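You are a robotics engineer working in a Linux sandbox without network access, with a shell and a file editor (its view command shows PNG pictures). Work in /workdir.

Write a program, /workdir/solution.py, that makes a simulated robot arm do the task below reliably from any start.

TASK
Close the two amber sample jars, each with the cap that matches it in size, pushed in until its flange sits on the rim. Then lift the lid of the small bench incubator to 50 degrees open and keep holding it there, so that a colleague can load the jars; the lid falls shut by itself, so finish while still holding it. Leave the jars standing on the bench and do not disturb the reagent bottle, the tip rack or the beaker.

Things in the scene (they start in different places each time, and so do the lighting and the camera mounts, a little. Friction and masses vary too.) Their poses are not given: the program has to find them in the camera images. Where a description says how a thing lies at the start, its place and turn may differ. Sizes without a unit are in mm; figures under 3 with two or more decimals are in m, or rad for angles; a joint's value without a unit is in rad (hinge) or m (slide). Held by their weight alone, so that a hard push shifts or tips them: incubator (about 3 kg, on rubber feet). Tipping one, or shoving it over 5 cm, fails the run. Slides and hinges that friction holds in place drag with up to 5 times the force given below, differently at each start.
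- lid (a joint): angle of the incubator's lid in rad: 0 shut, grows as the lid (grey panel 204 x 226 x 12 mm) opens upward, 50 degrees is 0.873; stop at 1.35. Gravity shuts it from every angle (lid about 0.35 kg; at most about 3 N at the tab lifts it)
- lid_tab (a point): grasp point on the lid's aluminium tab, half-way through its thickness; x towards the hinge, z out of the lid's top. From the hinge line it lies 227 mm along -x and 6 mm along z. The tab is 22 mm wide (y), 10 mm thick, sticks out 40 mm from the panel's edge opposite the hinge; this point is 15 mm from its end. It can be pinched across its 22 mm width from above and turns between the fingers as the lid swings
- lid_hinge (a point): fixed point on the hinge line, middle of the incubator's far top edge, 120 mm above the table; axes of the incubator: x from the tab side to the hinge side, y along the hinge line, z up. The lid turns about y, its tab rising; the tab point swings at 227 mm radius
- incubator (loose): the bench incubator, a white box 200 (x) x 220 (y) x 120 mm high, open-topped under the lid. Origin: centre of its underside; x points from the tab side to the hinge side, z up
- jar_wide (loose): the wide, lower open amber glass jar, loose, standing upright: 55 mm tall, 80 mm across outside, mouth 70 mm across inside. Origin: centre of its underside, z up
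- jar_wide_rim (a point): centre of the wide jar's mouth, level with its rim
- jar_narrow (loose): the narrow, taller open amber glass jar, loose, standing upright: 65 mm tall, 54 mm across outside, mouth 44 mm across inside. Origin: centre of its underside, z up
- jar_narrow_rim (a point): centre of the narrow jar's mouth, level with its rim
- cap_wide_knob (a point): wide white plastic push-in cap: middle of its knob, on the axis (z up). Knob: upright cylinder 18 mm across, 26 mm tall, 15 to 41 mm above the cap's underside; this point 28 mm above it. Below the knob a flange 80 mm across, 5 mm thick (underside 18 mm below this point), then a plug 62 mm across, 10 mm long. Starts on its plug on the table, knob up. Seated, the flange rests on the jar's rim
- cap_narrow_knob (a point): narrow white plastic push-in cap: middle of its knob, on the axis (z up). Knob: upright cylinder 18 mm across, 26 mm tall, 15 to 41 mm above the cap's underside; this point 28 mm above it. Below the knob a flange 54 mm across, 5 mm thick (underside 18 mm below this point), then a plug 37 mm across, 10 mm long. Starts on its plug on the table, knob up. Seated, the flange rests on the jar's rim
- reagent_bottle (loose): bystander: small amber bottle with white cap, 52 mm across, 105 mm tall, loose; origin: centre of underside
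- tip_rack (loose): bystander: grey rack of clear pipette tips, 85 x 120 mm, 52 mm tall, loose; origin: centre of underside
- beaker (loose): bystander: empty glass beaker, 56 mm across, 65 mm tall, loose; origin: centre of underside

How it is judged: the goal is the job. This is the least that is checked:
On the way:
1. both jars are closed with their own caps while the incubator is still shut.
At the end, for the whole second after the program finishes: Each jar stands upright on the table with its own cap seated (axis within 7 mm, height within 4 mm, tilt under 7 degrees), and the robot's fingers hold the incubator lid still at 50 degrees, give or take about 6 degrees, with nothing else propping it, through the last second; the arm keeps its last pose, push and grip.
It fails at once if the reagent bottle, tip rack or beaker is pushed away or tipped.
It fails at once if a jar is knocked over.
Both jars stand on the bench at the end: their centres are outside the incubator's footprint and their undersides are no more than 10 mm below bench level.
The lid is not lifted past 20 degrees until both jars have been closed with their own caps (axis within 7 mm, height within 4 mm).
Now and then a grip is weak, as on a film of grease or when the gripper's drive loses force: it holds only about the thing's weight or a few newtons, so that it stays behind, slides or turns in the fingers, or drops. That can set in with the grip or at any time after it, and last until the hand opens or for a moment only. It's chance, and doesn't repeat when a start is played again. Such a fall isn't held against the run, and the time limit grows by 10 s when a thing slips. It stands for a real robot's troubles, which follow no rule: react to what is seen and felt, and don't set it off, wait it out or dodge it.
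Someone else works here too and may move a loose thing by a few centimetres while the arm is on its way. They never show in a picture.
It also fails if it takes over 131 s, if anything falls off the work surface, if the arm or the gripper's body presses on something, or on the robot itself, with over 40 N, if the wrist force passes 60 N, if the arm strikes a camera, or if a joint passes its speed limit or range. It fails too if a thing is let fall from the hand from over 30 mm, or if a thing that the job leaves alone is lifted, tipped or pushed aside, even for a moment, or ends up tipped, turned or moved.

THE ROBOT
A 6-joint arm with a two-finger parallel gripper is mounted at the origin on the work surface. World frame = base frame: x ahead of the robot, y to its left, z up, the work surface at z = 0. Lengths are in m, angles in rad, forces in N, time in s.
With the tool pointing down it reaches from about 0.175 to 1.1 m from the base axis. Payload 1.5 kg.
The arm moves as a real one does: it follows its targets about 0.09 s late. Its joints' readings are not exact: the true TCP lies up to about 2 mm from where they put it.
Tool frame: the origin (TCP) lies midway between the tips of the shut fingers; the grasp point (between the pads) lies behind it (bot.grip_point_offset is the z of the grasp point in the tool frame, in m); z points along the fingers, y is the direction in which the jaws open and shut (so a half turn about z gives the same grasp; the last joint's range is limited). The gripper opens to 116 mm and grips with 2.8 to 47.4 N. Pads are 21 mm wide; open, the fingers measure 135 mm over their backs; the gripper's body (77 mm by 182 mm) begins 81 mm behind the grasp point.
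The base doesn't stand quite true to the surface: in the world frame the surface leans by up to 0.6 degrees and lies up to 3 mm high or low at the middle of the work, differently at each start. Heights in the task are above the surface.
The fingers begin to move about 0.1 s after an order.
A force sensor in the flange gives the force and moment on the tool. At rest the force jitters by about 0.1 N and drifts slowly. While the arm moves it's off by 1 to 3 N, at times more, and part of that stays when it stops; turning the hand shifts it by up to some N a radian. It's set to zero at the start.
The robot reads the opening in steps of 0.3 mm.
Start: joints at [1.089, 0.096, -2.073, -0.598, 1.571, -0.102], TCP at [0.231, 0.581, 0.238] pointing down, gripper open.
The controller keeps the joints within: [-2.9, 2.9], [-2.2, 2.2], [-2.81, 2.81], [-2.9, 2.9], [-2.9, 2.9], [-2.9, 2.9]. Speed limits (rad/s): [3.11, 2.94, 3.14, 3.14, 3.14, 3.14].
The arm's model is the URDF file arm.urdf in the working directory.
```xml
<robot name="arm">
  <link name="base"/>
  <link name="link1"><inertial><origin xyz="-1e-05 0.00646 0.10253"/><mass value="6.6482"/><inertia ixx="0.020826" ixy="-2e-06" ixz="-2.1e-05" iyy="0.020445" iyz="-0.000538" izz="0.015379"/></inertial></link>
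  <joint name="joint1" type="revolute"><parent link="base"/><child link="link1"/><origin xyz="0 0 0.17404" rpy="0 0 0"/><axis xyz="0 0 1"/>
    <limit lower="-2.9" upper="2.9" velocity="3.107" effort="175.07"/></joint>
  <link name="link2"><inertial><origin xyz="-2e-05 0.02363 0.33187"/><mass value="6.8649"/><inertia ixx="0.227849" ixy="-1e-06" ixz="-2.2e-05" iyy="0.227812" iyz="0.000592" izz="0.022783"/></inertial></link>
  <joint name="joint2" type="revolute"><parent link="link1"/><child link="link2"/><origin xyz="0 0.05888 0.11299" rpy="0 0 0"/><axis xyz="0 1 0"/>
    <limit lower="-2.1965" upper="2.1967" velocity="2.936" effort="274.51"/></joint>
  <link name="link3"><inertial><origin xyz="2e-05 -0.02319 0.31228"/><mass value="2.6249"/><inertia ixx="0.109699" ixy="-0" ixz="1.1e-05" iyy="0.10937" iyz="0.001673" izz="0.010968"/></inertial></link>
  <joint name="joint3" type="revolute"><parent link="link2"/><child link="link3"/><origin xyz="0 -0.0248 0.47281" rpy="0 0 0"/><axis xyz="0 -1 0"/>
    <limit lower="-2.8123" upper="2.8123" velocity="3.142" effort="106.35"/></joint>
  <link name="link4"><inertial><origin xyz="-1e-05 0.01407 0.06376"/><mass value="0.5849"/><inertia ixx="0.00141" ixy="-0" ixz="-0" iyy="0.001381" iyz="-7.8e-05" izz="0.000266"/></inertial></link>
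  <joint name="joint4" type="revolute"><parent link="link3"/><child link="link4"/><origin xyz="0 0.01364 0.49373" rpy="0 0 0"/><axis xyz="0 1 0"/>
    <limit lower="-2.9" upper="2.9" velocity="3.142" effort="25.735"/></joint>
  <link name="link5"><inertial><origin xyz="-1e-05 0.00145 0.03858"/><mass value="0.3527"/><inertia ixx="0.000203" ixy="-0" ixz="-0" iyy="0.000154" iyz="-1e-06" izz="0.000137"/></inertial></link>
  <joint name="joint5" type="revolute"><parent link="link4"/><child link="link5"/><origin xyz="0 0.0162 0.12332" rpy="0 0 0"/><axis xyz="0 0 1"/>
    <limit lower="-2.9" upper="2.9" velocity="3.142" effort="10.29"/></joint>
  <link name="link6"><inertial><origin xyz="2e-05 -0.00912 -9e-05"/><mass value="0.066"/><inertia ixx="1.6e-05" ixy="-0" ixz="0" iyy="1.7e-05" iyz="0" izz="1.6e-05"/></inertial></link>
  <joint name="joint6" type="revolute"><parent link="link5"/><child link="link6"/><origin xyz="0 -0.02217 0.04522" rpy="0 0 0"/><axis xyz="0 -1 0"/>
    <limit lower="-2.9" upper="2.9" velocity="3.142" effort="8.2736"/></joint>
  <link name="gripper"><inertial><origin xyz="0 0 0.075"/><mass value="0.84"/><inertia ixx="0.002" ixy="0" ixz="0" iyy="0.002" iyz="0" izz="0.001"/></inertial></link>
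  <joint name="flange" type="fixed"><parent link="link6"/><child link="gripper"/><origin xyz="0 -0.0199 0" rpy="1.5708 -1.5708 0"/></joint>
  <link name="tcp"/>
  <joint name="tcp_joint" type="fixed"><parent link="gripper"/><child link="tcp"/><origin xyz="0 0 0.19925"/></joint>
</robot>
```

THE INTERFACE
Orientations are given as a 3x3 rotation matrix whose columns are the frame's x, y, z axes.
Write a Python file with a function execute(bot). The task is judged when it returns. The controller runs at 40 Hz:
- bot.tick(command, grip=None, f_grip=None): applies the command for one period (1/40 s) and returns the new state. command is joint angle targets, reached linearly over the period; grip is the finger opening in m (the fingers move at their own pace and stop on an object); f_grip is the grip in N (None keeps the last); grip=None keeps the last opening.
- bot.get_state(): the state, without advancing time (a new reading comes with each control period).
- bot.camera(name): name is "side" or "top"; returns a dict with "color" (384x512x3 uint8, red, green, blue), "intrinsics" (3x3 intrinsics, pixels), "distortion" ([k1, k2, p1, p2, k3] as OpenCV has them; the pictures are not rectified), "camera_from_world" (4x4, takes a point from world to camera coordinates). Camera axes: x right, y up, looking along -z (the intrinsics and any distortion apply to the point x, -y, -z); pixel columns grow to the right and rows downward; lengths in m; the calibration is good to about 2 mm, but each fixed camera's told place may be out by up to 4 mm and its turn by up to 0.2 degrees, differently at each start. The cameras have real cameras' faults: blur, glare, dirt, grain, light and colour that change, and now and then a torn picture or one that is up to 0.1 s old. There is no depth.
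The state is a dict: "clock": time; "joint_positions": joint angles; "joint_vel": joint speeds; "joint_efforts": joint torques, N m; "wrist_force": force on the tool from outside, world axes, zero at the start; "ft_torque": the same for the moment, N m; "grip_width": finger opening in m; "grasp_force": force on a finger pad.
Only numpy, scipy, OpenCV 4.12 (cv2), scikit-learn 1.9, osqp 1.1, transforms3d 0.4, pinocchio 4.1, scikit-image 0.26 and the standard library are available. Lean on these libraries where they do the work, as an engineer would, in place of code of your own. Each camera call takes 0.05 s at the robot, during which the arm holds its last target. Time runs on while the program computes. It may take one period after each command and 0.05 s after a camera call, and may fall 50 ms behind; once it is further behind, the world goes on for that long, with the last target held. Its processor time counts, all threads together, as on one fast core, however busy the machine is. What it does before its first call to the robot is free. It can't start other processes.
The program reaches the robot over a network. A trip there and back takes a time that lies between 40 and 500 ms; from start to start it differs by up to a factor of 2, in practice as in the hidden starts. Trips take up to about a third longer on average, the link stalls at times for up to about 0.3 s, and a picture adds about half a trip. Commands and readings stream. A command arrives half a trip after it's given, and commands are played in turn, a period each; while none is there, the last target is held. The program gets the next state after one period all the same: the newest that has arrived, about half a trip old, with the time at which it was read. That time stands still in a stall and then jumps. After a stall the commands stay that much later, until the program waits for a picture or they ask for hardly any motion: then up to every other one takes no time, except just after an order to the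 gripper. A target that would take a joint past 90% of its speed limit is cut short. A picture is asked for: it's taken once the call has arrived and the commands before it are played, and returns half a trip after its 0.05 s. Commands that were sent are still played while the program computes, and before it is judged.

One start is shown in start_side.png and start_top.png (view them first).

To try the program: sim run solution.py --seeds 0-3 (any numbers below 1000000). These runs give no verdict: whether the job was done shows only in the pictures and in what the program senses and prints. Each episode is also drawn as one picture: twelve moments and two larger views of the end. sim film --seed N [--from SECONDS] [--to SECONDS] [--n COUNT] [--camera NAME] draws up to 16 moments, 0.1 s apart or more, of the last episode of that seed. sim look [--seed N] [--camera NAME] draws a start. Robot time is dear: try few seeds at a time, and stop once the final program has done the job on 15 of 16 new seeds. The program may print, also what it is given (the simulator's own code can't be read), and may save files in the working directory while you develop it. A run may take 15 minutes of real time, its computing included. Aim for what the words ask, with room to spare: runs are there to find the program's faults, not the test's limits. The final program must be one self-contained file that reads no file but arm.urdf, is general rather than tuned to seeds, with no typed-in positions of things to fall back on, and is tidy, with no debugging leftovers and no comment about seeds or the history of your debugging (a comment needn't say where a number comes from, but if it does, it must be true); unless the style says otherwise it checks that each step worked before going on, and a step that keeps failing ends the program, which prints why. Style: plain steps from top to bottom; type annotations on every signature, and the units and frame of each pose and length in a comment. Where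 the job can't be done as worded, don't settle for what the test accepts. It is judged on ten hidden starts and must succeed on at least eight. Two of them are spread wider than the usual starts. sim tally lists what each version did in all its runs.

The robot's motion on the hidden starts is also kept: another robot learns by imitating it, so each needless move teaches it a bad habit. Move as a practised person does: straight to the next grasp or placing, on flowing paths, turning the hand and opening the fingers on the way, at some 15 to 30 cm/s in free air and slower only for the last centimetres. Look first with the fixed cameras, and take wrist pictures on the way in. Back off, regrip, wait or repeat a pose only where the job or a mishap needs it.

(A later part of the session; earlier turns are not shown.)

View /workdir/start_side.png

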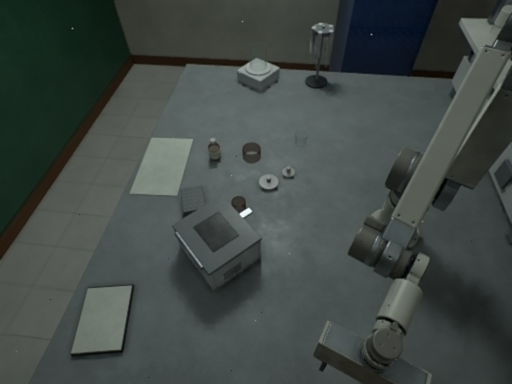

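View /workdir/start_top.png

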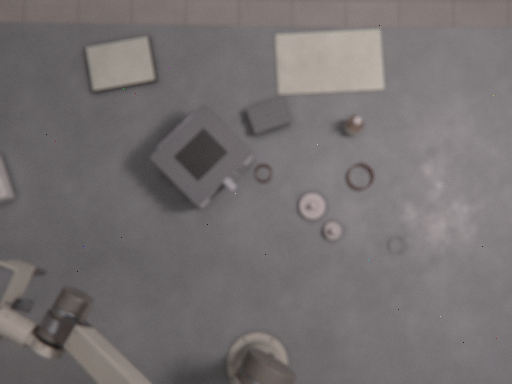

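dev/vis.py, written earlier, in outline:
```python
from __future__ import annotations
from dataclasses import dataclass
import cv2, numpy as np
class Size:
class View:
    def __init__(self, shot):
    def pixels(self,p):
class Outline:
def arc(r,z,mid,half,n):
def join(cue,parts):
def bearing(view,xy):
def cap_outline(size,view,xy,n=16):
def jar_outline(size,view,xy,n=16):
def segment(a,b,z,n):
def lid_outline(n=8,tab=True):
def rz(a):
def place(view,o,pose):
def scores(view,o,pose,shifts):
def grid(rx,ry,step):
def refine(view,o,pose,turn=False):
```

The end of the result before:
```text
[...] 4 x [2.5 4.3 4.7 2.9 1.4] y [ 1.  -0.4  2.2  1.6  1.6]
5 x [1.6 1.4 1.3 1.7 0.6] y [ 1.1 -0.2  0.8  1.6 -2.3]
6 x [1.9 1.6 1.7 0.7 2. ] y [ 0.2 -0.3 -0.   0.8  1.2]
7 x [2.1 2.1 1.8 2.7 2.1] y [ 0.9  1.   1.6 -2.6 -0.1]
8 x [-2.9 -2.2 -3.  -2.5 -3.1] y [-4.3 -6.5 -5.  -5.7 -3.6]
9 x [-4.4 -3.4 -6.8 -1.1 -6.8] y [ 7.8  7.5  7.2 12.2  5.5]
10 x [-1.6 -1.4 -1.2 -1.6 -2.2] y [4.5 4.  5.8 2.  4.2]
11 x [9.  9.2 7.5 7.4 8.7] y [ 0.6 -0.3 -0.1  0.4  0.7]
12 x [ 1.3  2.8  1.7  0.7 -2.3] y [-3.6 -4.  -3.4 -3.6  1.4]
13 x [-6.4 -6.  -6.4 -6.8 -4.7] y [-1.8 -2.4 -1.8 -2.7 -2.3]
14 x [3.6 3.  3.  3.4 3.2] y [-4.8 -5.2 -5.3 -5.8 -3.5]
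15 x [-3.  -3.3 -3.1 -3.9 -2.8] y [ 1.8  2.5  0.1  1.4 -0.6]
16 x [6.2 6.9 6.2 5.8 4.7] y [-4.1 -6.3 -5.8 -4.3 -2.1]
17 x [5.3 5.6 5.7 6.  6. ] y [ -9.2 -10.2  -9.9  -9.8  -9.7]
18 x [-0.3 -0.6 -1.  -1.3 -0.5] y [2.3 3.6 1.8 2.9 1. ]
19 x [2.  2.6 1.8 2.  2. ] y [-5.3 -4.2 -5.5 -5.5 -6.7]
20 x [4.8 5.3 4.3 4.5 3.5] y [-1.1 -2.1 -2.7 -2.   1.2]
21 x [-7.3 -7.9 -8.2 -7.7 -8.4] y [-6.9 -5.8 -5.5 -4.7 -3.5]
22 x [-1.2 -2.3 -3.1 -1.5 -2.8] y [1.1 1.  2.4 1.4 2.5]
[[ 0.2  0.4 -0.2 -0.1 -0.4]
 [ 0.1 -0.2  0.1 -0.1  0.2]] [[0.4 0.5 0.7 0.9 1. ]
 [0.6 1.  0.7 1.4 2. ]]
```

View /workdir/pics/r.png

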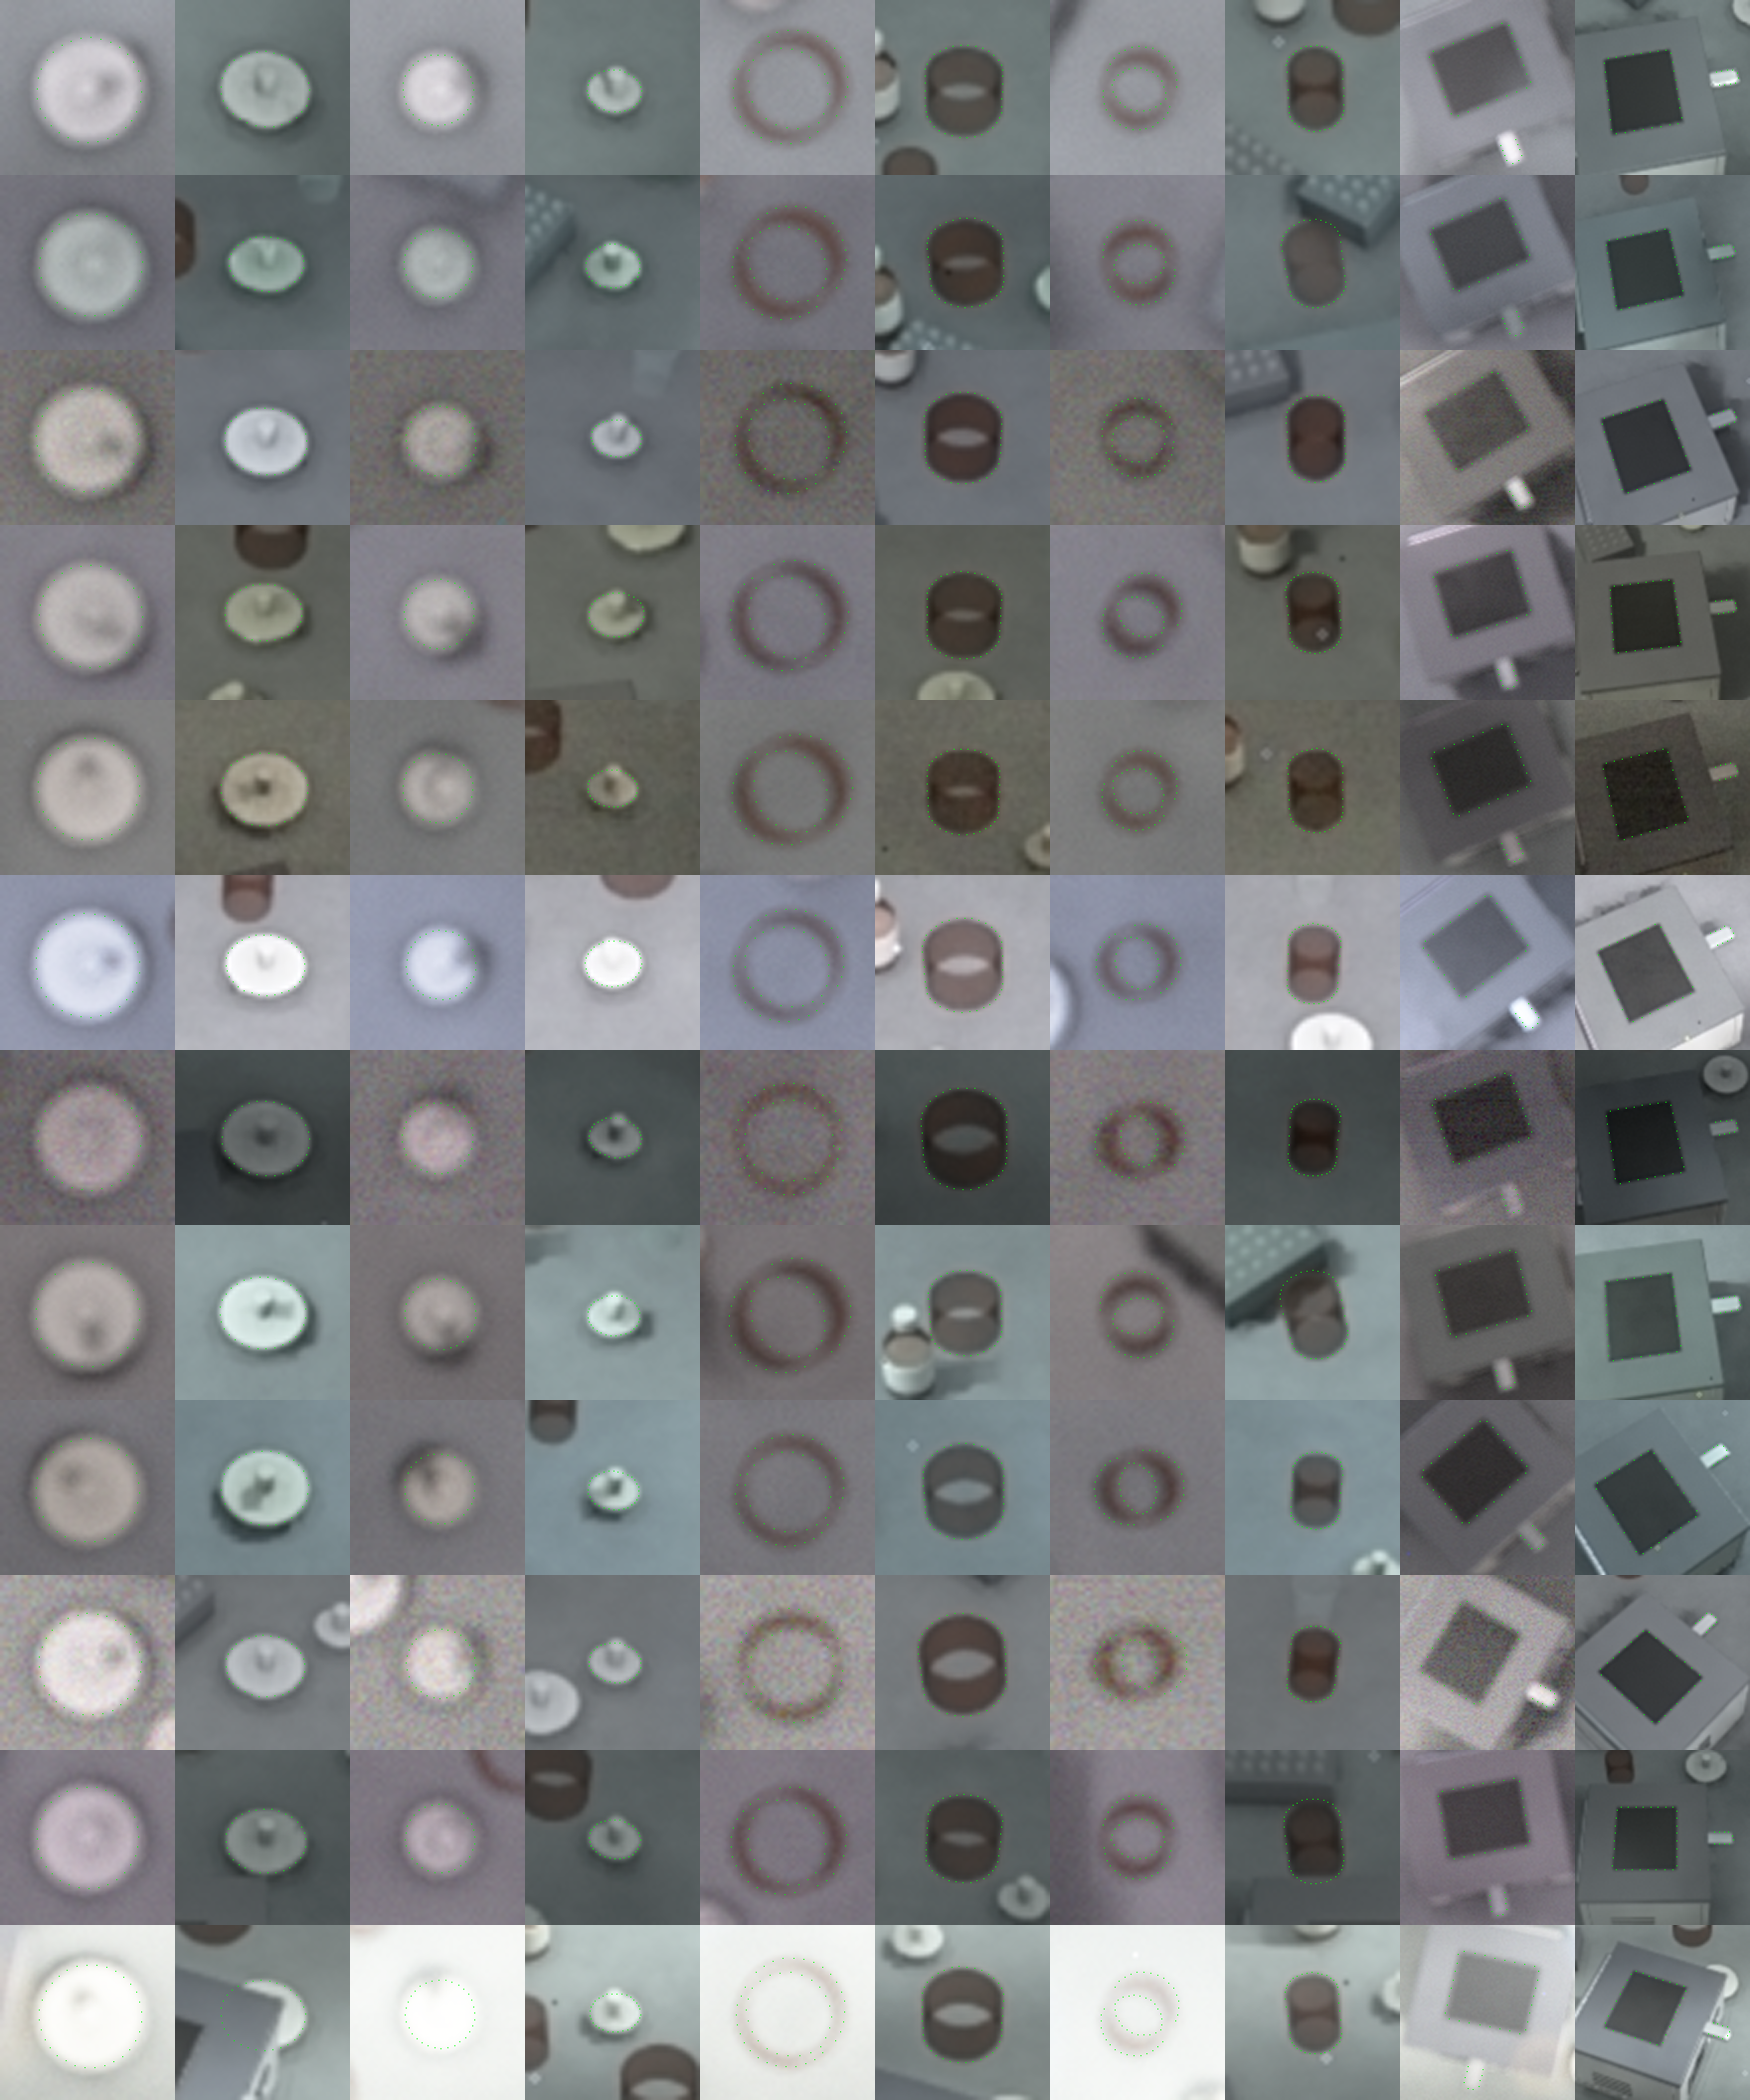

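```bash
cd /workdir/dev; cat > probe.py <<'E'
import sys; sys.path.insert(0,'/workdir/dev')
from vis import *
import pinocchio as pin, pickle
M=pin.buildModelFromUrdf('/workdir/arm.urdf'); D=M.createData(); F=M.getFrameId('tcp')
def fk(q):
    pin.framesForwardKinematics(M,D,q); T=D.oMf[F]; return np.r_[T.translation+T.rotation[:,2]*-.0115,np.arctan2(T.rotation[1,1],T.rotation[0,1])]
def ik(p,q):
    c,s=np.cos(p[3]),np.sin(p[3]); y=np.array([c,s,0]); z=np.array([0,0,-1.]); R=np.c_[np.cross(y,z),y,z]
    G=pin.SE3(R,p[:3]+z*.0115)
    for _ in range(4):
        J=pin.computeFrameJacobian(M,D,q,F,pin.LOCAL); pin.framesForwardKinematics(M,D,q)
        q=q+np.linalg.solve(J,pin.log6(D.oMf[F].actInv(G)).vector)
    return q
def execute(bot):
    L=[];P=[]
    def shot(n):
        c=bot.camera(n); P.append((n,len(L),c)); return View(c)
    top=shot('top'); side=shot('side'); C=np.array([.52,0,0,0]); G=grid(.32,.5,.0065); pos={}
    for nm,f in(('cap',cap_outline),('jar',jar_outline)):
        z=WIDE;o=f(z,top,top.eye+1e-6,12)
        if nm=='jar': o.points[:,2]=z.height/2
        p=C+[*G[scores(top,o,C,G).argmax()],0,0]; p=refine(top,f(z,top,p),p)[0]; p2=refine(side,f(z,side,p),p)[0]; pos[nm]=(p+p2)/2
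    q=bot.get_state()['joint_positions'].copy(); cur=fk(q); print(cur,pos)
    def tick(p,g=None,f=None):
        nonlocal q,cur
        q=ik(p,q); cur=p.copy(); s=bot.tick(q,g,f); L.append((p.copy(),fk(s['joint_positions']),g,s)); return s
    def mv(p,T,g=None):
        a=cur.copy(); p=np.array(p)
        for t in np.linspace(0,1,int(T*40)+1)[1:]: tick(a+(p-a)*t**3*(10-15*t+6*t*t),g)
    def hold(n,g=None,f=None):
        for _ in range(n): s=tick(cur,g,f)
        return s
    yaw=0 if abs(cur[3])<1.57 else np.pi*np.sign(cur[3])
    c,j=pos['cap'],pos['jar']
    mv([c[0],c[1],.2,yaw],2.5,.05); mv([c[0],c[1],.086,yaw],.8); hold(8); shot('side'); shot('top')
    mv([c[0],c[1],.033,yaw],.7); hold(30,0.,15); mv([c[0],c[1],.153,yaw],.9); mv([j[0],j[1],.153,yaw],1.2); hold(8); shot('side'); shot('top')
    for off in(.008,0):
        mv([j[0],j[1]+off,.033+.045+.016,yaw],.8); f0=hold(16)['wrist_force'].copy(); shot('side')
        while cur[2]>.07:
            s=tick(cur-[0,0,.0002,0])
            if s['wrist_force'][2]-f0[2]>4: break
        hold(24); shot('side')
    hold(20,.05); mv([j[0],j[1],.16,yaw],.8); hold(8); shot('side')
    pickle.dump((L,P),open('/workdir/data/probe.pkl','wb'))
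E
cd ..; sim run dev/probe.py --seeds 0; python - <<'E'
import pickle,numpy as np,cv2
L,P=pickle.load(open('data/probe.pkl','rb'))
np.set_printoptions(precision=2,suppress=True,linewidth=200)
for i,(c,m,g,s) in enumerate(L):
    if i%4==0 and i>120: print(i,f"{s['clock']:.2f}",c[:3]*1e3,m[:3]*1e3,g,f"{s['grip_width']*1e3:.1f} {s['grasp_force']:.1f}",s['wrist_force'],s['ft_torque'])
ims=[cv2.resize(c['color'][40:240,150:400],None,fx=2.5,fy=2.5,interpolation=cv2.INTER_CUBIC) for n,i,c in P[2:]]
cv2.imwrite('pics/r.png',np.vstack([np.hstack(ims[i:i+3]) for i in(0,3,6)])[...,::-1])
E
```

View /workdir/pics/r.png

```text
seed 0: ran (22.12 s, 0.23 s of it while the program computed)
  peaks (forces smoothed over 0.04 s; joint_speed as a share of its limit): {'wrist_N': 16.76, 'joint_speed': 0.4}
  printed:
    [ 0.23092591  0.58026294  0.24917094 -0.37878494] {'cap': array([0.42536781, 0.0388589 , 0.        , 0.        ]), 'jar': array([ 0.58857622, -0.24417001,  0.        ,  0.        ])}
seed 0 drawn, picture: /workdir/pics/film_24_0.png
1 run
124 3.98 [425.37  38.86  94.36] [433.35  38.51 172.97] None 49.9 0.0 [-2.4  -0.06  0.75] [0.01 0.08 0.01]
128 4.08 [425.37  38.86  86.81] [432.07  38.58 142.81] None 49.9 0.0 [-1.99 -0.84  0.17] [0.01 0.1  0.01]
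132 4.18 [425.37  38.86  86.  ] [430.36  38.66 115.65] None 49.9 0.0 [-2.23 -0.95 -0.65] [0.01 0.1  0.  ]
136 4.28 [425.37  38.86  86.  ] [428.86  38.76  95.79] None 49.9 0.0 [-2.51  0.17 -1.09] [0.01 0.1  0.01]
140 5.12 [425.37  38.86  85.98] [425.44  38.96  86.05] None 49.9 0.0 [-2.56  0.06 -0.11] [ 0.    0.09 -0.01]
144 5.22 [425.37  38.86  83.73] [425.4   38.96  86.04] None 49.9 0.0 [-2.5  -0.07  0.05] [-0.    0.09  0.01]
148 5.31 [425.37  38.86  75.79] [425.35  38.96  85.99] None 49.9 0.0 [-2.52 -0.01 -0.24] [-0.    0.09 -0.  ]
152 5.42 [425.37  38.86  63.04] [425.61  38.96  86.2 ] None 49.9 0.0 [-2.62  0.12 -0.52] [0.  0.1 0. ]
156 5.52 [425.37  38.86  49.17] [427.41  38.85  86.36] None 49.9 0.0 [-2.8  -0.42  0.98] [0.01 0.1  0.02]
160 5.61 [425.37  38.86  38.49] [428.35  38.79  80.14] None 49.9 0.0 [-2.43  0.55  1.05] [0.01 0.09 0.01]
164 5.71 [425.37  38.86  33.55] [427.86  38.82  66.85] None 49.9 0.0 [-1.74 -0.71  0.84] [-0.    0.08 -0.01]
168 5.82 [425.37  38.86  33.  ] [426.58  38.91  50.48] 0.0 49.9 0.0 [-2.28 -0.1   0.14] [ 0.01  0.1  -0.01]
172 5.91 [425.37  38.86  33.  ] [424.86  38.99  39.15] 0.0 49.9 0.0 [-2.25 -0.26 -0.19] [0.01 0.1  0.01]
176 6.02 [425.37  38.86  33.  ] [423.42  39.08  32.58] 0.0 49.9 0.0 [-2.6   0.65 -0.42] [ 0.01  0.11 -0.  ]
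180 6.12 [425.37  38.86  33.  ] [423.7   39.09  32.35] 0.0 49.6 0.0 [-2.64  0.56 -0.36] [0.02 0.1  0.01]
184 6.22 [425.37  38.86  33.  ] [423.72  39.07  32.37] 0.0 40.0 0.0 [-2.59  0.42 -0.27] [0.02 0.09 0.  ]
188 6.32 [425.37  38.86  33.  ] [423.74  39.07  32.38] 0.0 27.1 0.0 [-2.36  0.38 -0.37] [ 0.03  0.09 -0.01]
192 6.41 [425.37  38.86  33.  ] [423.74  39.08  32.38] 0.0 17.6 15.0 [-2.39  0.5   0.04] [0.02 0.06 0.  ]
196 6.52 [425.37  38.86  33.  ] [423.73  39.05  32.37] 0.0 17.6 15.0 [-2.45  0.39 -0.25] [ 0.02  0.1  -0.  ]
200 6.62 [425.37  38.86  33.61] [423.74  39.05  32.38] None 17.6 15.0 [-2.45  0.65 -0.2 ] [ 0.02  0.11 -0.01]
204 6.72 [425.37  38.86  39.45] [423.76  39.06  32.38] None 17.6 15.0 [-2.69  0.29 -0.26] [0.   0.09 0.02]
208 6.82 [425.37  38.86  53.46] [424.12  39.05  32.55] None 17.6 15.0 [-2.52  0.37 -1.17] [ 0.01  0.09 -0.  ]
212 6.92 [425.37  38.86  74.59] [425.11  38.9   33.34] None 17.6 15.0 [-3.08  0.47 -1.21] [ 0.02  0.11 -0.  ]
216 7.02 [425.37  38.86  99.24] [424.86  38.61  37.99] None 17.6 15.0 [-2.74  0.   -2.24] [ 0.    0.11 -0.  ]
220 7.12 [425.37  38.86 122.68] [425.14  38.51  51.45] None 17.6 15.0 [-2.56  0.74 -1.36] [0.02 0.08 0.01]
224 7.22 [425.37  38.86 140.58] [424.75  38.53  72.47] None 17.6 15.0 [-2.86  0.82 -1.75] [ 0.01  0.11 -0.01]
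228 7.32 [425.37  38.86 150.42] [424.6   38.55  97.69] None 17.6 15.0 [-2.14  0.48 -1.04] [0.01 0.12 0.01]
232 7.41 [425.37  38.86 152.98] [425.69  38.46 120.94] None 17.6 15.0 [-2.9   0.75 -0.4 ] [-0.   0.1  0. ]
236 7.51 [425.73  38.23 153.  ] [427.06  38.39 141.34] None 17.6 15.0 [-2.64  0.76 -0.48] [0.02 0.09 0.01]
240 7.62 [429.39  31.89 153.  ] [427.83  38.36 153.55] None 17.6 15.0 [-2.18  0.27 -0.33] [0.02 0.07 0.  ]
244 7.71 [438.88  15.43 153.  ] [427.1   38.4  155.18] None 17.6 15.0 [-2.14  0.58 -0.98] [0.02 0.07 0.01]
248 7.81 [454.75 -12.09 153.  ] [426.39  38.04 154.5 ] None 17.6 15.0 [-2.09  0.83 -1.11] [0.05 0.08 0.  ]
252 7.91 [476.01 -48.96 153.  ] [428.38  32.89 153.47] None 17.6 15.0 [-3.08  2.17 -0.47] [0.12 0.14 0.01]
256 8.01 [500.6  -91.61 153.  ] [436.29  17.84 152.54] None 17.6 15.0 [-3.6   1.11 -1.04] [0.13 0.16 0.01]
260 8.12 [ 525.9  -135.48  153.  ] [451.92 -10.85 151.67] None 17.6 15.0 [-3.87  1.57 -0.46] [0.1  0.15 0.02]
264 8.22 [ 549.13 -175.77  153.  ] [473.05 -47.59 151.6 ] None 17.6 15.0 [-3.79  1.77 -0.5 ] [0.09 0.12 0.  ]
268 8.31 [ 567.9  -208.31  153.  ] [495.61 -86.81 151.53] None 17.6 15.0 [-3.12  0.13 -0.94] [0.06 0.13 0.  ]
272 8.42 [ 580.62 -230.37  153.  ] [ 524.62 -135.56  152.41] None 17.6 15.0 [-2.85 -0.34  0.02] [-0.02  0.06  0.02]
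276 8.52 [ 587.01 -241.45  153.  ] [ 548.48 -176.81  152.56] None 17.6 15.0 [-3.05  0.14 -0.82] [-0.07  0.07  0.01]
280 8.61 [ 588.56 -244.15  153.  ] [ 566.24 -207.76  152.49] None 17.6 15.0 [-2.12 -1.7  -1.89] [-0.08  0.04  0.01]
284 8.72 [ 588.58 -244.17  153.  ] [ 580.82 -232.86  152.58] None 17.6 15.0 [-1.55 -1.13 -0.04] [-0.09  0.03  0.  ]
288 8.82 [ 588.58 -244.17  153.  ] [ 587.43 -244.01  152.69] None 17.6 15.0 [-2.3  -0.19 -1.46] [-0.06  0.05  0.  ]
292 9.70 [ 588.58 -244.11  152.58] [ 588.56 -244.83  152.47] None 17.6 15.0 [-2.67 -0.15 -0.67] [-0.01  0.11  0.01]
296 9.80 [ 588.58 -243.58  148.67] [ 588.76 -244.48  152.73] None 17.6 15.0 [-2.62 -0.01 -0.83] [0.01 0.11 0.01]
300 9.90 [ 588.58 -242.37  139.69] [ 588.93 -244.35  153.23] None 17.6 15.0 [-2.68 -0.02 -0.64] [0.01 0.08 0.01]
304 9.99 [ 588.58 -240.64  126.95] [ 588.98 -244.29  153.29] None 17.6 15.0 [-2.72 -0.21 -0.45] [-0.02  0.11  0.01]
308 10.10 [ 588.58 -238.8   113.37] [ 589.84 -244.17  152.6 ] None 17.6 15.0 [-2.37  0.04  0.57] [0.02 0.09 0.01]
312 10.20 [ 588.58 -237.28  102.21] [ 590.93 -243.42  144.48] None 17.6 15.0 [-2.74  0.22 -0.3 ] [-0.02  0.09  0.01]
316 10.30 [ 588.58 -236.41   95.76] [ 589.46 -240.88  128.34] None 17.6 15.0 [-2.19 -0.28 -0.07] [-0.    0.1  -0.02]
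320 10.40 [ 588.58 -236.17   94.02] [ 587.95 -238.28  112.23] None 17.6 15.0 [-2.77  0.74 -0.88] [0.04 0.1  0.01]
324 10.49 [ 588.58 -236.17   94.  ] [ 587.75 -236.85  101.78] None 17.6 15.0 [-2.42 -0.22 -1.05] [0.03 0.09 0.01]
328 10.60 [ 588.58 -236.17   94.  ] [ 587.87 -235.95   94.46] None 17.6 15.0 [-2.02  0.02 -0.73] [0.01 0.1  0.  ]
332 10.70 [ 588.58 -236.17   94.  ] [ 588.15 -235.87   93.05] None 17.6 15.0 [-1.98 -0.   -0.37] [0.01 0.09 0.01]
336 10.80 [ 588.58 -236.17   94.  ] [ 588.33 -235.97   93.21] None 17.6 15.0 [-2.52  0.08 -0.47] [0.02 0.1  0.02]
340 11.28 [ 588.58 -236.17   93.4 ] [ 588.35 -235.97   93.22] None 17.6 15.0 [-2.69  0.1  -0.41] [0.02 0.1  0.02]
344 11.38 [ 588.58 -236.17   92.6 ] [ 588.31 -235.99   93.19] None 17.6 15.0 [-2.53 -0.14 -0.52] [ 0.02  0.11 -0.  ]
348 11.47 [ 588.58 -236.17   91.8 ] [ 588.33 -235.98   93.22] None 17.6 15.0 [-2.45  0.07 -0.48] [-0.    0.07  0.01]
352 11.57 [ 588.58 -236.17   91.  ] [ 588.77 -236.2    93.58] None 17.6 15.0 [-2.41  0.18 -0.36] [0.02 0.09 0.01]
356 11.68 [ 588.58 -236.17   90.2 ] [ 589.07 -236.36   93.83] None 17.6 15.0 [-2.6  -0.17 -0.48] [0.01 0.1  0.  ]
360 11.78 [ 588.58 -236.17   89.4 ] [ 589.46 -236.54   94.16] None 17.6 15.0 [-2.34  0.17 -0.36] [0.02 0.1  0.01]
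364 11.88 [ 588.58 -236.17   88.6 ] [ 589.52 -236.59   93.36] None 17.6 15.0 [-2.49 -0.05 -0.81] [0.01 0.1  0.01]
368 11.97 [ 588.58 -236.17   87.8 ] [ 589.35 -236.5    91.85] None 17.6 15.0 [-2.13  0.26 -0.93] [0.01 0.08 0.  ]
372 12.07 [ 588.58 -236.17   87.  ] [ 589.19 -236.41   90.23] None 17.6 15.0 [-2.17  0.26 -0.9 ] [ 0.02  0.1  -0.01]
376 12.17 [ 588.58 -236.17   86.2 ] [ 588.74 -236.17   88.94] None 17.6 15.0 [-2.4   0.03 -1.02] [0.01 0.1  0.  ]
380 12.28 [ 588.58 -236.17   85.4 ] [ 588.39 -236.01   87.66] None 17.6 15.0 [-2.67  0.36 -0.78] [ 0.02  0.11 -0.  ]
384 12.38 [ 588.58 -236.17   84.6 ] [ 588.46 -236.01   86.88] None 17.6 15.0 [-2.72  0.53 -0.65] [ 0.02  0.11 -0.  ]
388 12.47 [ 588.58 -236.17   83.8 ] [ 588.5  -236.04   86.11] None 17.6 15.0 [-2.66  0.42 -0.25] [ 0.01  0.09 -0.  ]
392 12.57 [ 588.58 -236.17   83.  ] [ 588.65 -236.11   85.42] None 17.6 15.0 [-2.45  0.33  1.22] [0.02 0.13 0.02]
396 12.67 [ 588.58 -236.17   82.2 ] [ 589.   -236.33   85.12] None 17.6 15.0 [-3.37 -0.07  3.92] [0.06 0.22 0.02]
400 12.78 [ 588.58 -236.17   82.2 ] [ 589.33 -236.55   84.78] None 17.6 15.0 [-3.71 -0.1   6.85] [0.02 0.31 0.01]
404 12.88 [ 588.58 -236.17   82.2 ] [ 589.64 -236.7    84.37] None 17.6 15.0 [-3.73 -0.49  8.16] [-0.08  0.28  0.02]
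408 12.97 [ 588.58 -236.17   82.2 ] [ 589.79 -236.77   83.83] None 17.6 15.0 [-3.35 -1.15  8.82] [-0.15  0.19  0.  ]
412 13.07 [ 588.58 -236.17   82.2 ] [ 589.85 -236.79   83.75] None 17.6 15.0 [-3.36 -1.25  8.6 ] [-0.16  0.22 -0.01]
416 13.18 [ 588.58 -236.17   82.2 ] [ 589.84 -236.82   83.74] None 17.6 15.0 [-3.48 -1.21  8.79] [-0.16  0.21  0.  ]
420 13.28 [ 588.58 -236.17   82.2 ] [ 589.86 -236.82   83.77] None 17.6 15.0 [-3.41 -1.25  8.71] [-0.15  0.21  0.  ]
424 13.74 [ 588.58 -236.3    82.39] [ 589.86 -236.81   83.75] None 17.6 15.0 [-3.34 -1.3   8.91] [-0.17  0.21  0.01]
428 13.84 [ 588.58 -237.     83.42] [ 589.84 -236.84   83.75] None 17.6 15.0 [-3.46 -1.26  8.77] [-0.17  0.22 -0.  ]
432 13.94 [ 588.58 -238.37   85.45] [ 589.83 -236.8    83.72] None 17.6 15.0 [-3.56 -1.21  8.91] [-0.16  0.21  0.02]
436 14.05 [ 588.58 -240.17   88.1 ] [ 589.85 -236.83   83.74] None 17.6 15.0 [-3.68 -1.13  8.85] [-0.15  0.21  0.  ]
440 14.14 [ 588.58 -241.97   90.75] [ 589.84 -236.81   83.75] None 17.6 15.0 [-3.41 -1.26  8.64] [-0.17  0.22 -0.  ]
444 14.25 [ 588.58 -243.34   92.78] [ 589.84 -236.79   83.77] None 17.6 15.0 [-3.15 -1.37  8.99] [-0.19  0.14 -0.  ]
448 14.34 [ 588.58 -244.04   93.81] [ 588.98 -236.33   83.99] None 17.6 15.0 [-1.75 -0.48  4.54] [-0.04 -0.1  -0.02]
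452 14.45 [ 588.58 -244.17   94.  ] [ 586.68 -236.56   84.64] None 17.6 15.0 [-2.43  0.15 -1.1 ] [0.01 0.09 0.01]
456 14.55 [ 588.58 -244.17   94.  ] [ 585.52 -238.52   86.93] None 17.6 15.0 [-2.71  0.23 -1.19] [-0.01  0.11  0.  ]
460 14.65 [ 588.58 -244.17   94.  ] [ 586.81 -241.34   90.58] None 17.6 15.0 [-2.5   0.03 -1.12] [-0.01  0.08 -0.  ]
464 14.75 [ 588.58 -244.17   94.  ] [ 588.   -243.07   92.76] None 17.6 15.0 [-2.65  0.06 -0.97] [0.   0.09 0.01]
468 14.85 [ 588.58 -244.17   94.  ] [ 588.19 -243.62   93.25] None 17.6 15.0 [-2.52  0.13 -1.02] [0.01 0.1  0.01]
472 15.32 [ 588.58 -244.17   93.2 ] [ 588.52 -244.15   93.92] None 17.6 15.0 [-2.53  0.03 -0.83] [0.   0.11 0.02]
476 15.42 [ 588.58 -244.17   92.4 ] [ 588.54 -244.16   93.95] None 17.6 15.0 [-3.01  0.06 -0.97] [0.01 0.1  0.01]
480 15.52 [ 588.58 -244.17   91.6 ] [ 588.55 -244.17   93.97] None 17.6 15.0 [-2.8  -0.08 -0.92] [0.01 0.11 0.  ]
484 15.62 [ 588.58 -244.17   90.8 ] [ 588.55 -244.17   93.96] None 17.6 15.0 [-2.58  0.01 -0.84] [-0.    0.1   0.01]
488 15.72 [ 588.58 -244.17   90.  ] [ 588.53 -244.17   93.96] None 17.6 15.0 [-2.55  0.15 -0.98] [0.   0.11 0.01]
492 15.82 [ 588.58 -244.17   89.2 ] [ 588.56 -244.17   93.96] None 17.6 15.0 [-2.69  0.03 -0.52] [-0.    0.11 -0.01]
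496 15.92 [ 588.58 -244.17   88.4 ] [ 588.88 -244.35   93.17] None 17.6 15.0 [-2.56  0.37 -0.91] [0.02 0.09 0.  ]
500 16.02 [ 588.58 -244.17   87.6 ] [ 588.89 -244.34   91.47] None 17.6 15.0 [-2.72  0.32 -0.72] [0.02 0.09 0.  ]
504 16.12 [ 588.58 -244.17   86.8 ] [ 588.92 -244.35   89.99] None 17.6 15.0 [-2.43  0.35 -0.66] [0.01 0.11 0.01]
508 16.21 [ 588.58 -244.17   86.  ] [ 588.97 -244.36   88.98] None 17.6 15.0 [-2.58  0.04 -0.82] [0.01 0.1  0.  ]
512 16.32 [ 588.58 -244.17   85.2 ] [ 589.08 -244.45   88.05] None 17.6 15.0 [-2.77  0.3  -0.46] [0.01 0.11 0.01]
516 16.40 [ 588.58 -244.17   84.4 ] [ 589.17 -244.48   87.44] None 17.6 15.0 [-3.06 -0.04 -0.52] [0.   0.11 0.  ]
520 16.51 [ 588.58 -244.17   83.6 ] [ 589.25 -244.55   86.6 ] None 17.6 15.0 [-2.37  0.43 -0.63] [0.01 0.08 0.  ]
524 16.62 [ 588.58 -244.17   82.8 ] [ 589.31 -244.56   85.83] None 17.6 15.0 [-2.42  0.18 -0.64] [0.01 0.08 0.01]
528 16.72 [ 588.58 -244.17   82.  ] [ 589.37 -244.61   85.47] None 17.6 15.0 [-2.62  0.7  -0.56] [0.02 0.1  0.01]
532 16.82 [ 588.58 -244.17   81.2 ] [ 589.46 -244.66   84.82] None 17.6 15.0 [-2.3   0.37 -0.84] [ 0.01  0.09 -0.02]
536 16.92 [ 588.58 -244.17   80.4 ] [ 589.53 -244.69   84.02] None 17.6 15.0 [-2.3   0.07 -0.66] [0.02 0.09 0.01]
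540 17.02 [ 588.58 -244.17   79.6 ] [ 589.58 -244.73   83.22] None 17.6 15.0 [-2.3   0.   -0.55] [0.01 0.1  0.  ]
544 17.12 [ 588.58 -244.17   78.8 ] [ 589.61 -244.74   82.43] None 17.6 15.0 [-2.3   0.22 -0.15] [0.01 0.11 0.01]
548 17.22 [ 588.58 -244.17   78.  ] [ 589.7  -244.77   81.71] None 17.6 15.0 [-2.41  0.11 -0.64] [0.   0.08 0.01]
552 17.31 [ 588.58 -244.17   77.2 ] [ 589.72 -244.76   80.99] None 17.6 15.0 [-2.79  0.05 -0.68] [0.02 0.11 0.  ]
556 17.42 [ 588.58 -244.17   76.4 ] [ 589.52 -244.69   79.97] None 17.6 15.0 [-2.54 -0.26 -0.96] [0.  0.1 0. ]
560 17.52 [ 588.58 -244.17   75.6 ] [ 588.84 -244.32   78.62] None 17.6 15.0 [-2.64 -0.22 -1.12] [0.   0.11 0.03]
564 17.62 [ 588.58 -244.17   74.8 ] [ 588.6  -244.21   77.64] None 17.6 15.0 [-2.62 -0.13 -1.29] [-0.01  0.1   0.01]
568 17.72 [ 588.58 -244.17   74.  ] [ 588.63 -244.21   76.86] None 17.6 15.0 [-3.12  0.48 -1.07] [-0.    0.1   0.01]
572 17.82 [ 588.58 -244.17   73.2 ] [ 588.81 -244.3    76.26] None 17.6 15.0 [-3.09  0.45  1.42] [-0.01  0.17 -0.02]
576 17.92 [ 588.58 -244.17   72.6 ] [ 589.08 -244.44   75.83] None 17.6 15.0 [-2.91  1.18  3.93] [ 0.04  0.26 -0.  ]
580 18.02 [ 588.58 -244.17   72.6 ] [ 589.3  -244.54   75.33] None 17.6 15.0 [-2.42  1.18  5.6 ] [0.04 0.15 0.  ]
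584 18.11 [ 588.58 -244.17   72.6 ] [ 589.74 -244.83   75.2 ] None 17.6 15.1 [-4.2   1.26 12.13] [0.04 0.64 0.  ]
588 18.22 [ 588.58 -244.17   72.6 ] [ 590.27 -245.12   75.14] None 17.6 15.1 [-4.94  1.15 16.01] [0.11 0.74 0.01]
592 18.31 [ 588.58 -244.17   72.6 ] [ 590.43 -245.24   75.13] None 17.6 15.1 [-4.97  1.12 16.71] [0.11 0.74 0.02]
596 18.42 [ 588.58 -244.17   72.6 ] [ 590.43 -245.21   75.11] None 17.6 15.1 [-4.87  1.3  16.34] [ 0.1   0.74 -0.01]
600 18.87 [ 588.58 -244.17   72.6 ] [ 590.46 -245.22   75.13] 0.05 17.6 15.1 [-4.8   1.28 16.53] [ 0.1   0.74 -0.01]
604 18.98 [ 588.58 -244.17   72.6 ] [ 590.46 -245.22   75.14] 0.05 17.6 15.1 [-5.13  1.16 16.4 ] [0.11 0.75 0.01]
608 19.07 [ 588.58 -244.17   72.6 ] [ 590.44 -245.21   75.12] 0.05 17.6 15.1 [-4.84  1.04 16.48] [ 0.1   0.76 -0.  ]
612 19.18 [ 588.58 -244.17   72.6 ] [ 590.14 -245.02   74.72] 0.05 18.5 0.0 [-3.12  0.37  0.02] [0.   0.12 0.02]
616 19.27 [ 588.58 -244.17   72.6 ] [ 589.57 -244.72   73.52] 0.05 28.6 0.0 [-2.82  0.35 -0.14] [0.02 0.1  0.01]
620 19.38 [ 588.58 -244.17   72.63] [ 589.38 -244.59   73.  ] None 41.3 0.0 [-2.91  0.12 -0.35] [-0.02  0.09  0.01]
624 19.48 [ 588.58 -244.17   75.2 ] [ 588.99 -244.43   72.66] None 49.0 0.0 [-2.61  0.14 -0.32] [ 0.01  0.11 -0.  ]
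628 19.57 [ 588.58 -244.17   84.76] [ 588.77 -244.26   72.46] None 49.9 0.0 [-2.11  0.39  0.07] [0.01 0.1  0.01]
632 19.68 [ 588.58 -244.17  101.29] [ 588.58 -244.17   72.29] None 49.9 0.0 [-2.32  0.29  0.12] [ 0.01  0.08 -0.  ]
636 19.77 [ 588.58 -244.17  121.41] [ 587.43 -243.55   71.91] None 49.9 0.0 [-2.29  0.3  -0.66] [0.03 0.08 0.01]
640 19.88 [ 588.58 -244.17  140.29] [ 585.63 -242.59   78.42] None 49.9 0.0 [-3.25 -0.31 -2.01] [ 0.02  0.1  -0.01]
644 19.98 [ 588.58 -244.17  153.59] [ 584.62 -242.04   94.9 ] None 49.9 0.0 [-2.22 -0.67 -0.43] [0.01 0.08 0.02]
648 20.07 [ 588.58 -244.17  159.38] [ 582.86 -241.09  114.25] None 49.9 0.0 [-2.13  0.65 -1.09] [0.03 0.09 0.01]
652 20.17 [ 588.58 -244.17  160.  ] [ 583.13 -241.26  132.49] None 49.9 0.0 [-2.42 -0.53  0.32] [0.01 0.09 0.01]
656 20.27 [ 588.58 -244.17  160.  ] [ 584.32 -241.87  148.12] None 49.9 0.0 [-2.37 -0.44  0.31] [0.   0.1  0.01]
```

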